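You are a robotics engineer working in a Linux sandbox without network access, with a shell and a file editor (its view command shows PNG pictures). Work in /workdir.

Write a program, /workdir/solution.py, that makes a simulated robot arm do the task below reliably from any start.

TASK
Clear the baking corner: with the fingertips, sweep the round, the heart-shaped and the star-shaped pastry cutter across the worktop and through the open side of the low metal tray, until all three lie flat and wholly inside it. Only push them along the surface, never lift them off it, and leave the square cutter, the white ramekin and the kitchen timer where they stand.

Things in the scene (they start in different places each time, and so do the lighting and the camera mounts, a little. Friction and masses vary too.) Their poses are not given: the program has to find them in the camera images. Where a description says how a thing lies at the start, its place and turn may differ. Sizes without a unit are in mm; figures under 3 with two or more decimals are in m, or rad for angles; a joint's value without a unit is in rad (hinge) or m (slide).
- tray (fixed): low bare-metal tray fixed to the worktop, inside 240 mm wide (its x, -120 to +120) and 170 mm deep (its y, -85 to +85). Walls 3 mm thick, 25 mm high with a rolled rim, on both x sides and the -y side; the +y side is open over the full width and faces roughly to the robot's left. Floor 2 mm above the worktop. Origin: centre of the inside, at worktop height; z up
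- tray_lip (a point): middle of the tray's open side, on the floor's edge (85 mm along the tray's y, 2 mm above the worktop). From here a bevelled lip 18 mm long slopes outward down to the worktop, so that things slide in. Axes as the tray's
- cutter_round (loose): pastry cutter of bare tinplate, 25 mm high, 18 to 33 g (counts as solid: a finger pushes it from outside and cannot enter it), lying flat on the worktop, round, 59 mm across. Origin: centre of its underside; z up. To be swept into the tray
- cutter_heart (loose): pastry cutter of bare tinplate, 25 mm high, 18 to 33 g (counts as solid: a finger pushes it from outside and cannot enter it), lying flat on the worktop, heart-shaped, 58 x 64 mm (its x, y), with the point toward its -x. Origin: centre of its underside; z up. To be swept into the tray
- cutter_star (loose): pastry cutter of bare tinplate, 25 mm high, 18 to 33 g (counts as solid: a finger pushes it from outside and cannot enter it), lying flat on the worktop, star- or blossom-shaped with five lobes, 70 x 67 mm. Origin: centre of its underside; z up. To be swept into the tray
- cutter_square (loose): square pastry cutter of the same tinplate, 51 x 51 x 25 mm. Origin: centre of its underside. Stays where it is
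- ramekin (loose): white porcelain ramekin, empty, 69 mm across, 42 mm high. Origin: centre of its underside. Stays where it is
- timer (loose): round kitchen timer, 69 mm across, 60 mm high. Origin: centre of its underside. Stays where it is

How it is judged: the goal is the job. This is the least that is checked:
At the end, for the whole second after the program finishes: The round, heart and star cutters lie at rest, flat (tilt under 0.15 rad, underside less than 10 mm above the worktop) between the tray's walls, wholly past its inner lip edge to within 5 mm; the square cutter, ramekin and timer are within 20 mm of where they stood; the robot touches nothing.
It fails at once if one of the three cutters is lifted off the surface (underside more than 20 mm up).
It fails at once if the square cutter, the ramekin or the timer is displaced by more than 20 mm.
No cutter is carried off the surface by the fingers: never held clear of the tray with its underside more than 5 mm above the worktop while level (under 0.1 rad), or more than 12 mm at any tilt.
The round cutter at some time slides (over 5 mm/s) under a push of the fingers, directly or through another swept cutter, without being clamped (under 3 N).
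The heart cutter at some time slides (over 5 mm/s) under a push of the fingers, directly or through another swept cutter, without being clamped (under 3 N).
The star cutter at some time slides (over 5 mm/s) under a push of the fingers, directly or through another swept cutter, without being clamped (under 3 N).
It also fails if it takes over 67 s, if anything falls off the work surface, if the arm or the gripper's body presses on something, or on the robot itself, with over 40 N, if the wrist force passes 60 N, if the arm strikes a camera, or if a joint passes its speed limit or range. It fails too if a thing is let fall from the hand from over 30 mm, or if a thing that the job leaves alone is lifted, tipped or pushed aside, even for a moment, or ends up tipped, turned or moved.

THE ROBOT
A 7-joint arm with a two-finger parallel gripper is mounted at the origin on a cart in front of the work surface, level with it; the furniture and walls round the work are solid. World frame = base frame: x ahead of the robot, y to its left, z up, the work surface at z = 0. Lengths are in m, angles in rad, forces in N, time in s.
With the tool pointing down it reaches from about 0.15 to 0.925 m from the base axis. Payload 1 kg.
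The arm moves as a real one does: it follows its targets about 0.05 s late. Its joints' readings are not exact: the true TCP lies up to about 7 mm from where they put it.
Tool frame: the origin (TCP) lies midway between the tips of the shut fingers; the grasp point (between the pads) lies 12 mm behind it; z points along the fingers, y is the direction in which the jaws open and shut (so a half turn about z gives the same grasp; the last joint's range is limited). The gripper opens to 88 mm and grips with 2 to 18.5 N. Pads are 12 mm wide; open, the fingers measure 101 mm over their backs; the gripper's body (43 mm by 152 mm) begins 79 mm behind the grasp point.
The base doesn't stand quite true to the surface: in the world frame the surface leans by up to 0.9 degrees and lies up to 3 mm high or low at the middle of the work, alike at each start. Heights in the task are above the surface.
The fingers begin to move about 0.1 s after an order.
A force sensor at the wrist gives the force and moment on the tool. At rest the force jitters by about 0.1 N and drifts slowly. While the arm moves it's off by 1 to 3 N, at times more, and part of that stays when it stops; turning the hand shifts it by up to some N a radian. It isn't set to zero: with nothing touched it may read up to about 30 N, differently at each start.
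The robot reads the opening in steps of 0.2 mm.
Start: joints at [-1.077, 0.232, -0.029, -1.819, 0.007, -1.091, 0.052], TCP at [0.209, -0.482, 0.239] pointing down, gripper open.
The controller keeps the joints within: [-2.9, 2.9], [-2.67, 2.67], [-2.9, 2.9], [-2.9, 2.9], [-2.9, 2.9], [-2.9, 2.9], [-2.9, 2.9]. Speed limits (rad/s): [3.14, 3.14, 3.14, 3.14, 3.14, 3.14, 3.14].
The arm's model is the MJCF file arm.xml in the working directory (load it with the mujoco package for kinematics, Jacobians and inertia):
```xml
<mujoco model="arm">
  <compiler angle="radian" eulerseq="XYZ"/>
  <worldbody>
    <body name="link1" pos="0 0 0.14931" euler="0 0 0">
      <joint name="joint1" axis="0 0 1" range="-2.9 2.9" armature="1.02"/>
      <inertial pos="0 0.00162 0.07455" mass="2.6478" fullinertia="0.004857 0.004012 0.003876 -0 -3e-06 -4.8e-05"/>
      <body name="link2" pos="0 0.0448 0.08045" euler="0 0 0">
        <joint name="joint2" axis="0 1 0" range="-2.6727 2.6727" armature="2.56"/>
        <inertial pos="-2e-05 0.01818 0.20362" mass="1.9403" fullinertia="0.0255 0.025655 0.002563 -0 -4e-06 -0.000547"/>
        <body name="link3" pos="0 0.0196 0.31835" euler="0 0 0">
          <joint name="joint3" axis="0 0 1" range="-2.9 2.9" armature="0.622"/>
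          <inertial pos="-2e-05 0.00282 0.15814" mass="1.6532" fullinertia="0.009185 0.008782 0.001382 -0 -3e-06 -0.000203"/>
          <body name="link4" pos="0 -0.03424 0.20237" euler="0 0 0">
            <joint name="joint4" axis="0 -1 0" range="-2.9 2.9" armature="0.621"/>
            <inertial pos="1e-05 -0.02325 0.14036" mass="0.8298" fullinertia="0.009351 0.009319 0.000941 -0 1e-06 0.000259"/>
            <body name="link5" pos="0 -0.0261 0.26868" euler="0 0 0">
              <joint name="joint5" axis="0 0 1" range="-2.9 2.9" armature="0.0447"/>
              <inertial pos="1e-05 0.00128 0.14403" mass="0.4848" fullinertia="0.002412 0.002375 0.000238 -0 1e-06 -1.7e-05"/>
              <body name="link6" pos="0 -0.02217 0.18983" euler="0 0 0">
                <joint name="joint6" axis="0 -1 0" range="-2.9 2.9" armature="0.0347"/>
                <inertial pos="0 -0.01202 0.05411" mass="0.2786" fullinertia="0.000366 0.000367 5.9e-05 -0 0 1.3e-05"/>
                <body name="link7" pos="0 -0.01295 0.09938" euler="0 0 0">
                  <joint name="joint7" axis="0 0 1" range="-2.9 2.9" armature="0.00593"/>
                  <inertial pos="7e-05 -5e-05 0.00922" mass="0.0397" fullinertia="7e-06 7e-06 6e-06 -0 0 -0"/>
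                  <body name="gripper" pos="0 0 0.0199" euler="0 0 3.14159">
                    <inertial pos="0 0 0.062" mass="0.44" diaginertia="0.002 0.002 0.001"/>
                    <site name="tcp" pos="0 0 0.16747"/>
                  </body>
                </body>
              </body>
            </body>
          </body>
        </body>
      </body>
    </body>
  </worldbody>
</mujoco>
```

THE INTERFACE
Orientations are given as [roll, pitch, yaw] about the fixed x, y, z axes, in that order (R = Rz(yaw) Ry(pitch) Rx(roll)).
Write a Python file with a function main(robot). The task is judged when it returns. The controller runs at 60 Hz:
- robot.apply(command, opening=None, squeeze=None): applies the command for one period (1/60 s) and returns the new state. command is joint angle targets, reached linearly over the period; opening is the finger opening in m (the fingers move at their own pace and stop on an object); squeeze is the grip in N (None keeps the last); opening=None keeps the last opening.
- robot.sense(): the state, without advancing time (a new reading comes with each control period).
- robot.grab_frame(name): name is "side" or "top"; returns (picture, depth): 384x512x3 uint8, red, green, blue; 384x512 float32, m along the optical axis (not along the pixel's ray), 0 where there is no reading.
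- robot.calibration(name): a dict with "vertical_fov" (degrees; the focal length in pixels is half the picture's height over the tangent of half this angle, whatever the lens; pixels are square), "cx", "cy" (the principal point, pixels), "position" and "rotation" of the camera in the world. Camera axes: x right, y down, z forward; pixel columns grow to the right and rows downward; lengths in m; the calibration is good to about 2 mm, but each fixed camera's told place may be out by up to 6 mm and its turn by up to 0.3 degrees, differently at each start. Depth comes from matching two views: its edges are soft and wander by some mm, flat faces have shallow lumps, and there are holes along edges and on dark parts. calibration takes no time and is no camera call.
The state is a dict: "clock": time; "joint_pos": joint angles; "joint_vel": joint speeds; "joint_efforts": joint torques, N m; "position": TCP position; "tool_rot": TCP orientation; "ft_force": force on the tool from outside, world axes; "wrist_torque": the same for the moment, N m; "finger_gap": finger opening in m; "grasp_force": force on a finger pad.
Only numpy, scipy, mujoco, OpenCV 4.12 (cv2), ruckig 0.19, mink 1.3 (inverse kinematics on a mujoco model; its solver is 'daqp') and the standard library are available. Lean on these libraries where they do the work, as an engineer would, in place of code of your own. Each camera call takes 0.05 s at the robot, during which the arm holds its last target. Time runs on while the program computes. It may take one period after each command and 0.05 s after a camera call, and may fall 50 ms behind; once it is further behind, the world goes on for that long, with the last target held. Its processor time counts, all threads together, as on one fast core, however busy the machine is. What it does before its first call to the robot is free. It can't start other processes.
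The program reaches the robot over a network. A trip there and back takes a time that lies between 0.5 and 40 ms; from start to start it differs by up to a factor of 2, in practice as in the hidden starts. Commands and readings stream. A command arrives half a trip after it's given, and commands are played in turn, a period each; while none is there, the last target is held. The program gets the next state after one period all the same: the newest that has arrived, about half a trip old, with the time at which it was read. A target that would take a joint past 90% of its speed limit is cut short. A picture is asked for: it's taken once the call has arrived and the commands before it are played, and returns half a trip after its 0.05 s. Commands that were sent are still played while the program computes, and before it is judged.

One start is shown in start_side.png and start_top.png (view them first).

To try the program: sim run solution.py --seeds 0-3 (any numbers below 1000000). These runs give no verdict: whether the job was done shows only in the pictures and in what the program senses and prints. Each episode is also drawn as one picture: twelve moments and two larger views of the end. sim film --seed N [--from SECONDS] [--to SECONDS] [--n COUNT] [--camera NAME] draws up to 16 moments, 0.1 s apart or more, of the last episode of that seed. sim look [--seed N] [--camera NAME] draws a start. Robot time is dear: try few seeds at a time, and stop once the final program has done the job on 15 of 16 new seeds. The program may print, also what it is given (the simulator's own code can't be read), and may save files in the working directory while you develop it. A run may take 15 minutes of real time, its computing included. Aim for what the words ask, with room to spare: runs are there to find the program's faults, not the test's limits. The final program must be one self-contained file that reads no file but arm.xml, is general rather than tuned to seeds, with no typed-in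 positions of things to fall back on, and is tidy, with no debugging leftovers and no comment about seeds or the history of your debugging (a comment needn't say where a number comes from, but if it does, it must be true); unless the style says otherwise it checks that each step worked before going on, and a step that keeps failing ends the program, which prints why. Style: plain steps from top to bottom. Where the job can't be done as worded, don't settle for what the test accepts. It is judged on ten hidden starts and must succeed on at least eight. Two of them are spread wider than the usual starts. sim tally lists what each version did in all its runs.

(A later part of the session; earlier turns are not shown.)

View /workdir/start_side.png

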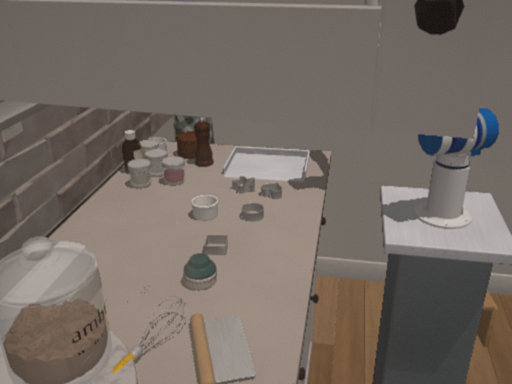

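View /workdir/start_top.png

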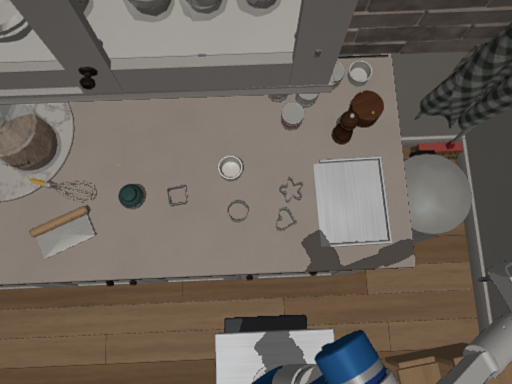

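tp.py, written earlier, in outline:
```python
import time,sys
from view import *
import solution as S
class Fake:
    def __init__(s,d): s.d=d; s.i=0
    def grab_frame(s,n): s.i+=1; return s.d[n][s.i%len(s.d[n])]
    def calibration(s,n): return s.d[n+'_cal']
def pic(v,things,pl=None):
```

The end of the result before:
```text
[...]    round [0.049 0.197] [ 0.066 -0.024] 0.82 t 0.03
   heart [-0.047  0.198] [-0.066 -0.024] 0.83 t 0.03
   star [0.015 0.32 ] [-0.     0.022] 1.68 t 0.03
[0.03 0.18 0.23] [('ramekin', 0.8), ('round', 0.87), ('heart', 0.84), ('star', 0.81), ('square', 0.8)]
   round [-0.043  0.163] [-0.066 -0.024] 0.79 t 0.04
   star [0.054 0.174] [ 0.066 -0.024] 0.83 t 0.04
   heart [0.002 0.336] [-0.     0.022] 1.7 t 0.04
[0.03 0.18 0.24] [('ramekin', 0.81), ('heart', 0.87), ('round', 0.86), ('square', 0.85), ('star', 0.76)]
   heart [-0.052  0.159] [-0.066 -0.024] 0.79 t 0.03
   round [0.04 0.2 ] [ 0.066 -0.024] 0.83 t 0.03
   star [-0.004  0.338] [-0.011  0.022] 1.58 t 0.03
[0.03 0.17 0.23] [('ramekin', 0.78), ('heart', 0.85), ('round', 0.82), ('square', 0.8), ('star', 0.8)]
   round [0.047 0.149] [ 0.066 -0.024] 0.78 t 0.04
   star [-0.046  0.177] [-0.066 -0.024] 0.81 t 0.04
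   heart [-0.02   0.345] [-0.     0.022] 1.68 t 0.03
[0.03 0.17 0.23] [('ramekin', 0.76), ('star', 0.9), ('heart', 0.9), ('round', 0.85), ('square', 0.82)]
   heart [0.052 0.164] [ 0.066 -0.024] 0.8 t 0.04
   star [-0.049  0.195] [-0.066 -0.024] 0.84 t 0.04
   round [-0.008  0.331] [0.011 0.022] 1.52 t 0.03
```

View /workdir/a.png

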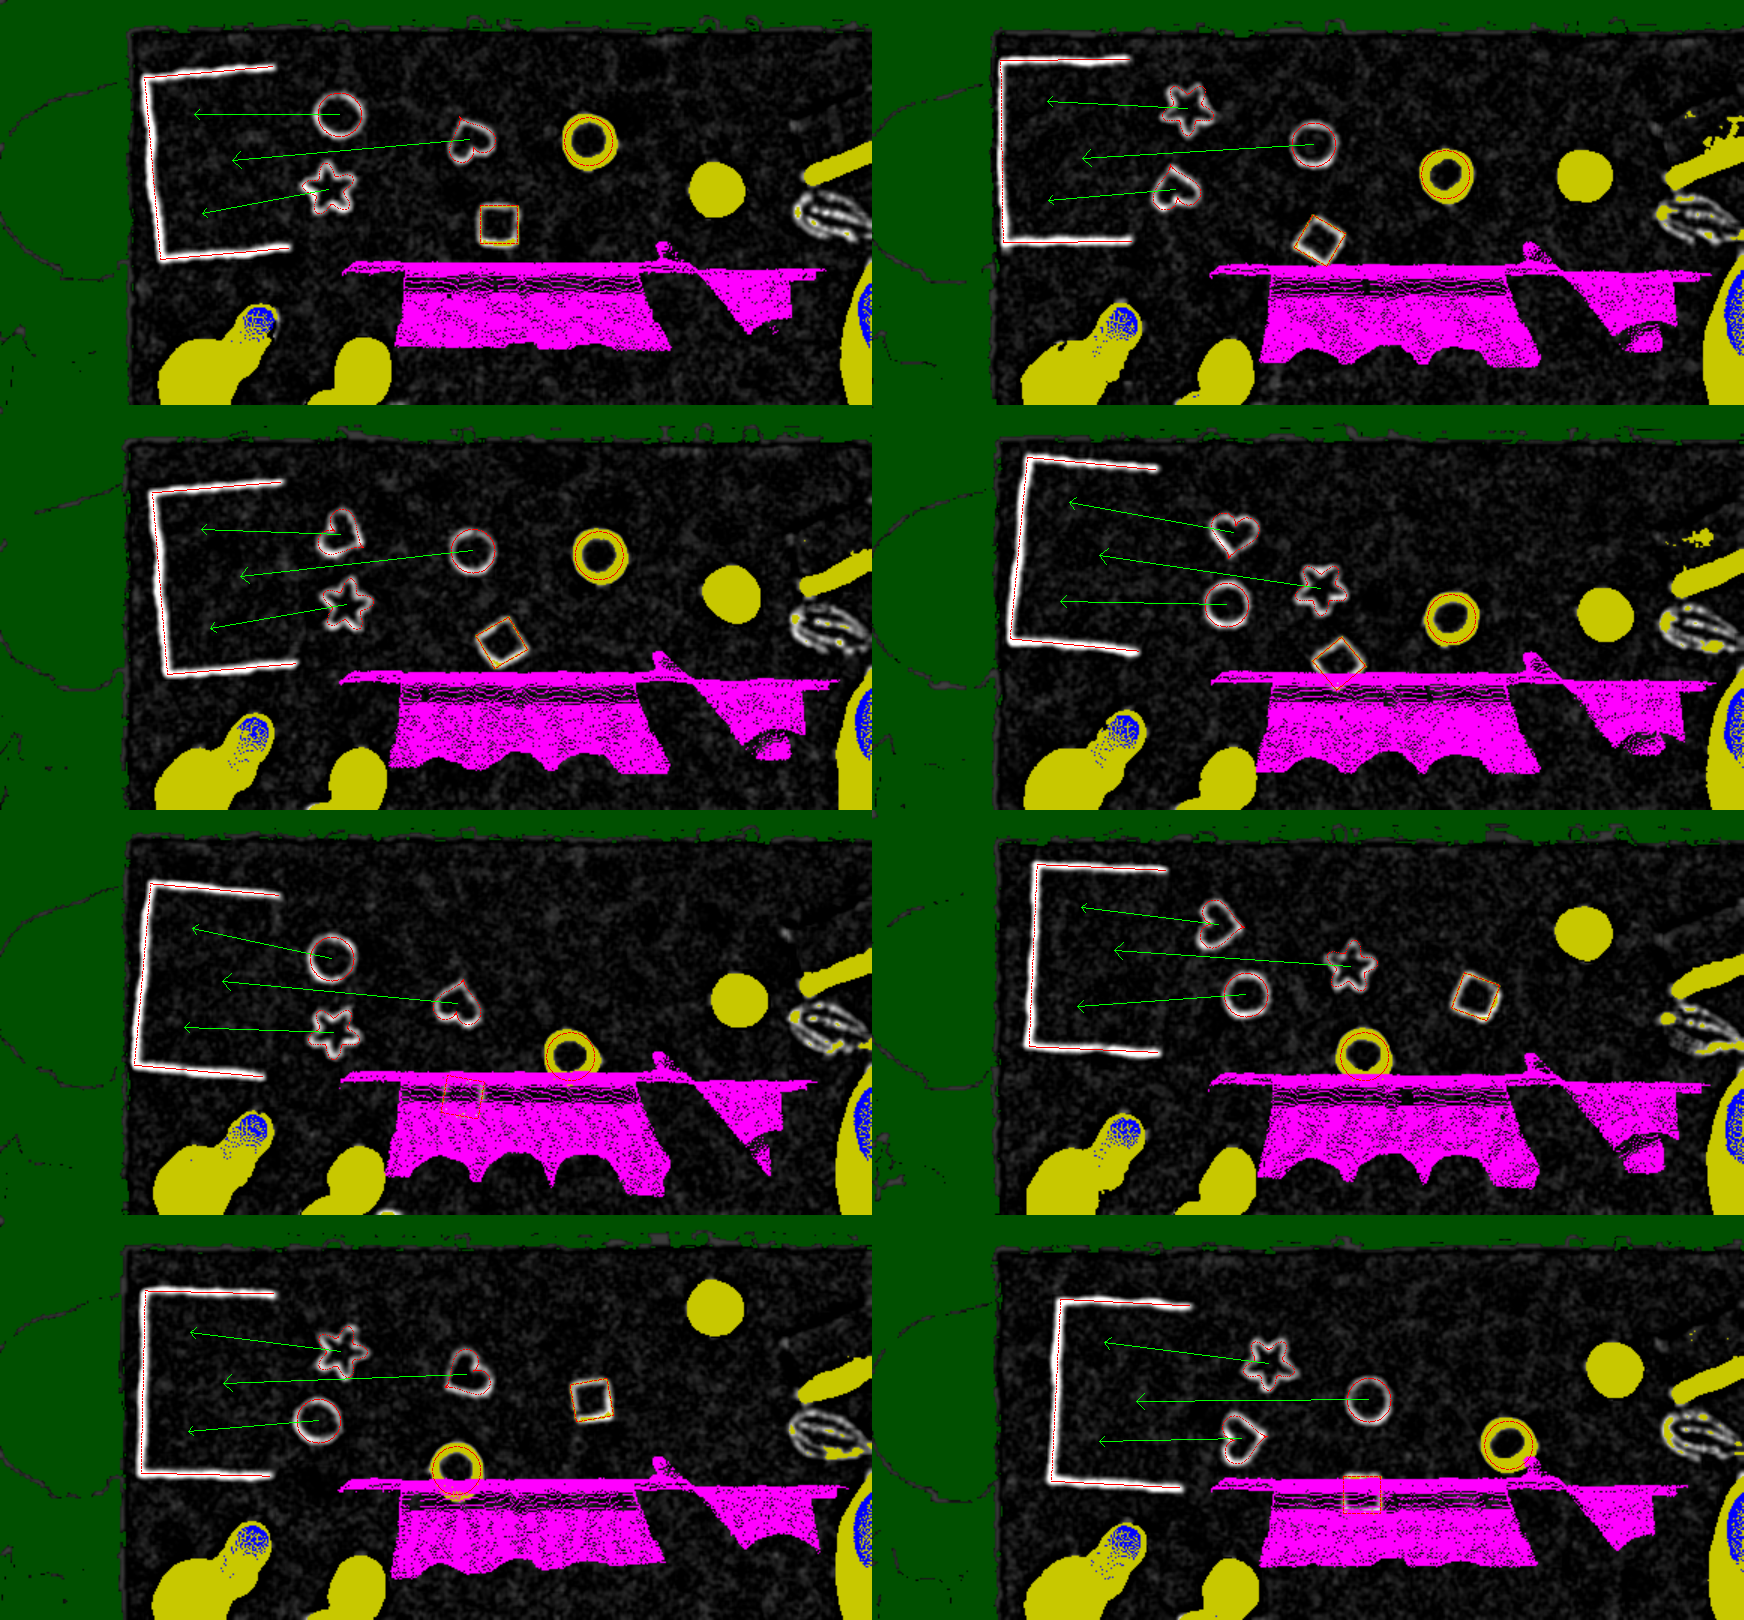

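```bash
cd /workdir; mkdir -p logs; cat > wrap.txt <<'E'

import pickle as _p, os as _o, time as _t
_main=main
class _R:
    def __init__(s,r): s.r=r; s.log=[]; s.frames=[]; s.ev=[]
    def apply(s,q,**k):
        st=s.r.apply(q,**k); s.log.append((np.array(q),st)); return st
    def sense(s): return s.r.sense()
    def calibration(s,n): return s.r.calibration(n)
    def grab_frame(s,n):
        f=s.r.grab_frame(n); s.frames.append(f); return f
def main(robot):
    r=_R(robot)
    op=Sweeper.push; om=Arm.move; ft=find_things
    last={}
    def push(self,p):
        last['p']=p; op(self,p); r.ev.append(('push',p.name,p.start,p.goal,self.height_error))
        print('  push',p.name,p.start.round(3),p.goal.round(3),'cost %.2f herr %.4f'%(p.cost,self.height_error))
    def move(self,pos,speed,yaw=None,force_limit=None):
        i=len(r.log); ok=om(self,pos,speed,yaw,force_limit); r.ev.append(('move',i,len(r.log),speed,force_limit,ok)); return ok
    def f2(v,tr):
        t=ft(v,tr)
        print('  seen',' '.join('%s(%d,%d|%.2f)'%(n,*(1000*tr.to_local(k.centre)),k.match) for n,k in sorted(t.items())))
        if 'p' in last:
            p=last['p']; u=(p.goal-p.start)/np.linalg.norm(p.goal-p.start); e=t[p.name].centre-p.goal
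            print('  err %s along %.0f across %.0f; front margins'%(p.name,1000*e@u,1000*(u[0]*e[1]-u[1]*e[0])),[int(1000*(.085-tr.to_local(t[n].outline())[:,1].max())) for n in SWEPT])
        return t
    Sweeper.push=push; Arm.move=move; globals()['find_things']=f2
    try: _main(r)
    finally:
        cal=robot.calibration('top')
        fn='logs/%d_%d.pkl'%(_t.time(),_o.getpid()); print(fn)
        _p.dump(dict(log=r.log,ev=r.ev,top=r.frames,top_cal=cal),open(fn,'wb'))
E
cat solution.py wrap.txt > dev.py; sim run dev.py --seeds 0-1
```

```text
seed 0: ran (38.93 s, 1.32 s of it while the program computed)
  peaks (forces smoothed over 0.04 s; joint_speed as a share of its limit): {'wrist_N': 5.75, 'joint_speed': 0.74}
  printed:
      seen heart(-47,197|0.81) ramekin(37,497|0.74) round(48,196|0.87) square(112,353|0.88) star(14,320|0.84)
      push round [ 0.526 -0.088] [ 0.522 -0.309] cost 0.82 herr -0.0006
      seen heart(-47,197|0.81) ramekin(35,496|0.73) round(69,-18|0.85) square(112,353|0.88) star(14,320|0.82)
      err round along -5 across 4; front margins [74, -145, -269]
    13.9 s: the round cutter lies 7 mm from its goal.
      push heart [ 0.43  -0.078] [ 0.39  -0.297] cost 0.83 herr -0.0006
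      seen heart(-54,-20|0.82) ramekin(35,496|0.75) round(70,-20|0.85) square(112,351|0.88) star(14,320|0.83)
      err heart along -5 across 11; front margins [76, 76, -270]
    24.7 s: the heart cutter lies 12 mm from its goal.
      push star [0.504 0.038] [ 0.471 -0.258] cost 1.84 herr -0.0006
      seen heart(-54,-22|0.83) ramekin(37,497|0.73) round(69,-18|0.79) square(112,351|0.88) star(21,25|0.78)
      err star along -3 across 10; front margins [74, 78, 24]
    36.9 s: the star cutter lies 11 mm from its goal.
    Done: the round, heart and star cutters are in the tray.
    logs/1799221972_1140.pkl
seed 1: ran (24.95 s, 1.14 s of it while the program computed)
  peaks (forces smoothed over 0.04 s; joint_speed as a share of its limit): {'wrist_N': 8.07, 'joint_speed': 0.65}
  printed:
      seen heart(-1,338|0.85) ramekin(14,495|0.81) round(-48,167|0.87) square(113,364|0.83) star(48,145|0.89)
      push round [ 0.414 -0.108] [ 0.413 -0.301] cost 0.79 herr 0.0040
      seen heart(-1,336|0.86) ramekin(14,495|0.79) round(-63,-13|0.85) square(113,366|0.85) star(48,145|0.88)
      err round along -11 across 1; front margins [69, -285, -93]
    12.7 s: the round cutter lies 11 mm from its goal.
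      push star [ 0.512 -0.122] [ 0.544 -0.289] cost 0.79 herr 0.0040
      seen heart(-1,338|0.83) ramekin(14,495|0.79) round(-63,-13|0.85) square(113,366|0.84) star(60,-10|0.84)
      err star along -14 across -4; front margins [69, -286, 59]
    22.9 s: the star cutter lies 15 mm from its goal.
    Stopped: there is no clear way into the tray for: heart.
    logs/1799221952_1141.pkl
seed 0 drawn, picture: /workdir/pics/film_10_0.png
seed 1 drawn, picture: /workdir/pics/film_10_1.png
2 run
```

View /workdir/pics/film_10_0.png

```bash
cd /workdir; cat > al.py <<'E'
import sys
from tp import *
d=pickle.load(open(sys.argv[1],'rb'))
L=d['log']
for e in d['ev']:
    if e[0]=='move':
        _,i,j,sp,fl,ok=e
        F=np.array([s['ft_force'] for q,s in L[i:j]]); 
        k=min(11,len(F)-1)
        print('%.1f-%.1f v%.3f'%(L[i][1]['clock'],L[j-1][1]['clock'],sp),fl,ok,'dF max',abs(F-F[k]).max(0).round(1),'end',(F[-1]-F[k]).round(1),L[j-1][1]['position'].round(4),'grip %.1f'%max(s['grasp_force'] for q,s in L[i:j]),'gap %.4f'%L[j-1][1]['finger_gap'])
    else: print(e)
f=Fake(d); f.i=-1; out=[]
for i in range(len(d['top'])//S.FRAMES):
    v=S.View(f)
    if i==0: tr=S.find_tray(v)
    c=S.find_things(v,tr); out.append(pic(v,[tr,*c.values()],S.Planner(v,tr,c)))
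cv2.imwrite('a.png',np.vstack(out))
E
python al.py logs/1799221952_1141.pkl
```

View /workdir/a.png

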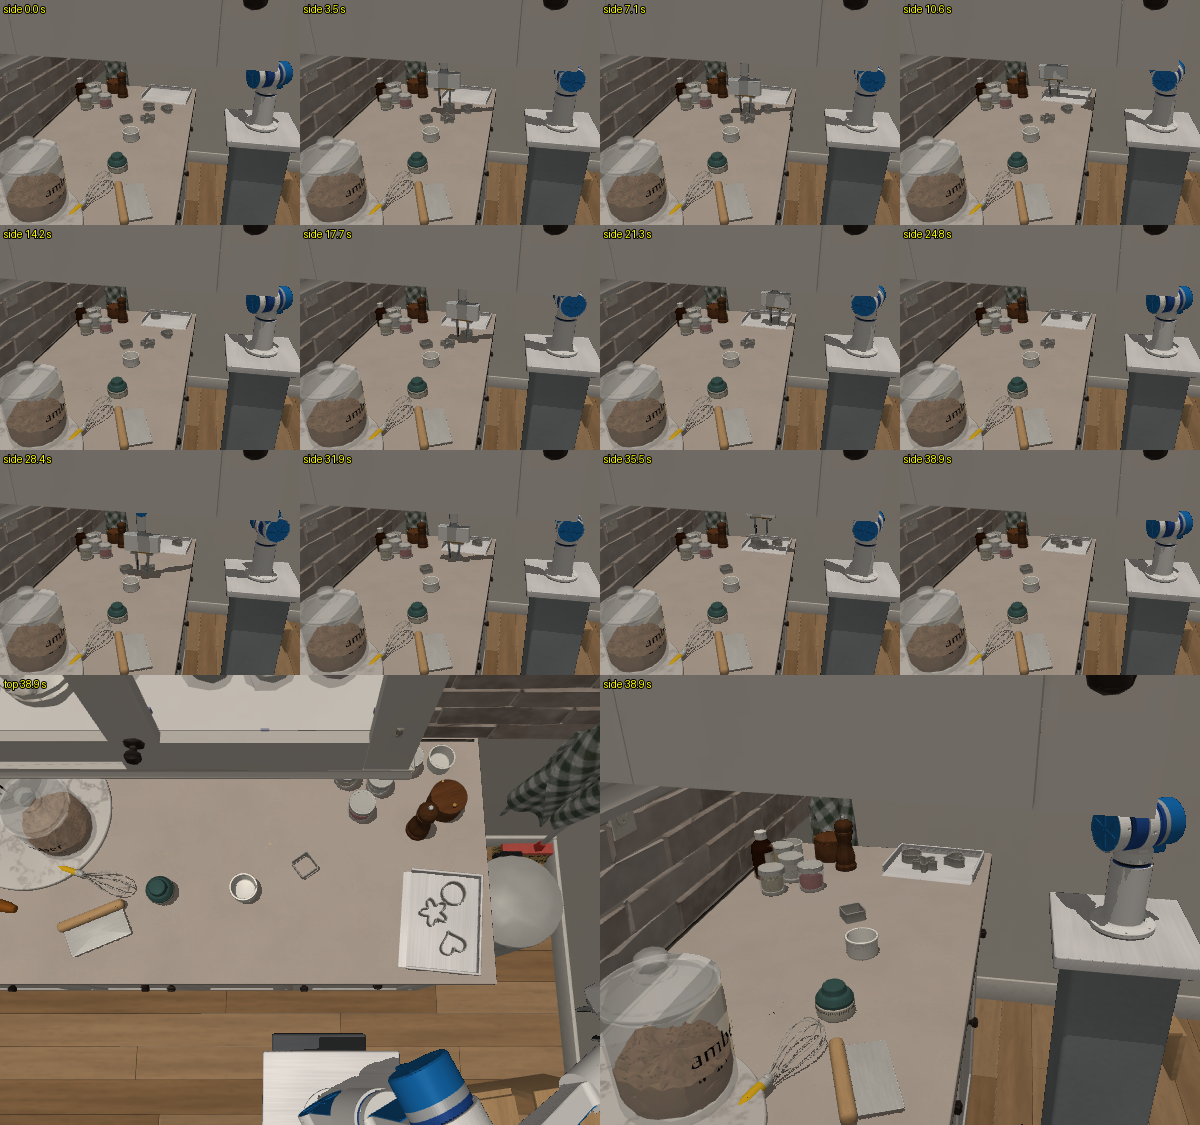

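```text
0.9-2.3 v0.550 None True dF max [2.8 2.7 2.9] end [0.9 1.  0. ] [ 0.413  -0.0545  0.0842] grip 0.0 gap 0.0400
2.5-3.1 v0.200 None True dF max [0.8 0.9 1.4] end [-0.1  0.4 -1. ] [ 0.4142 -0.0552  0.0353] grip 0.0 gap 0.0400
3.1-4.1 v0.035 8.0 True dF max [0.6 0.4 0.6] end [-0.2  0.1 -0.4] [ 0.414  -0.0551  0.0119] grip 0.0 gap 0.0400
4.1-6.2 v0.008 2.5 False dF max [0.6 0.5 4.3] end [-0.6  0.2  4.3] [ 0.4143 -0.0551 -0.002 ] grip 2.0 gap 0.0400
6.2-6.5 v0.200 None True dF max [1.2 0.9 9.1] end [ 0.7 -0.2  0.5] [ 0.413  -0.055   0.0069] grip 4.2 gap 0.0400
6.5-10.0 v0.070 8.0 True dF max [0.8 1.1 1. ] end [ 0.1  0.1 -0. ] [ 0.4133 -0.2742  0.0086] grip 0.2 gap 0.0400
10.3-10.7 v0.070 None True dF max [0.6 0.6 0.7] end [-0.5  0.3 -0. ] [ 0.4128 -0.2554  0.0083] grip 0.0 gap 0.0521
10.7-11.4 v0.200 None True dF max [1.4 1.4 1.3] end [-0.4 -0.5  0.4] [ 0.4137 -0.2557  0.0895] grip 0.0 gap 0.0521
11.4-12.5 v0.550 None True dF max [3.  2.2 2.2] end [ 0.  -0.3  1. ] [ 0.2076 -0.482   0.2386] grip 0.0 gap 0.0521
('push', 'round', array([ 0.414, -0.108]), array([ 0.41289191, -0.30078276]), np.float64(0.00400273085017457))
13.4-14.8 v0.550 None True dF max [2.5 3.2 2.5] end [ 0.7  1.1 -0.4] [ 0.4997 -0.061   0.0872] grip 0.0 gap 0.0400
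15.0-15.5 v0.200 None True dF max [1.1 0.8 1.3] end [ 0.   0.2 -1. ] [ 0.5004 -0.0631  0.0396] grip 0.0 gap 0.0400
15.6-16.8 v0.035 8.0 True dF max [0.3 0.7 0.6] end [ 0.1 -0.2  0. ] [ 0.5004 -0.0633  0.0082] grip 0.0 gap 0.0400
16.8-20.0 v0.070 8.0 True dF max [0.9 1.2 1.2] end [-0.2  0.1 -0. ] [ 0.5394 -0.2634  0.0086] grip 0.2 gap 0.0400
20.3-20.7 v0.070 None True dF max [0.6 0.6 0.9] end [-0.5  0.5  0.5] [ 0.5355 -0.2444  0.0084] grip 0.0 gap 0.0521
20.8-21.5 v0.200 None True dF max [0.6 0.9 1.4] end [-0.   0.2  1.2] [ 0.5368 -0.2447  0.09  ] grip 0.0 gap 0.0521
21.5-22.7 v0.550 None True dF max [2.  2.  1.6] end [-0.6 -0.7  0.2] [ 0.2079 -0.4811  0.2378] grip 0.0 gap 0.0521
('push', 'star', array([ 0.512, -0.122]), array([ 0.54439006, -0.28928335]), np.float64(0.00400273085017457))
```

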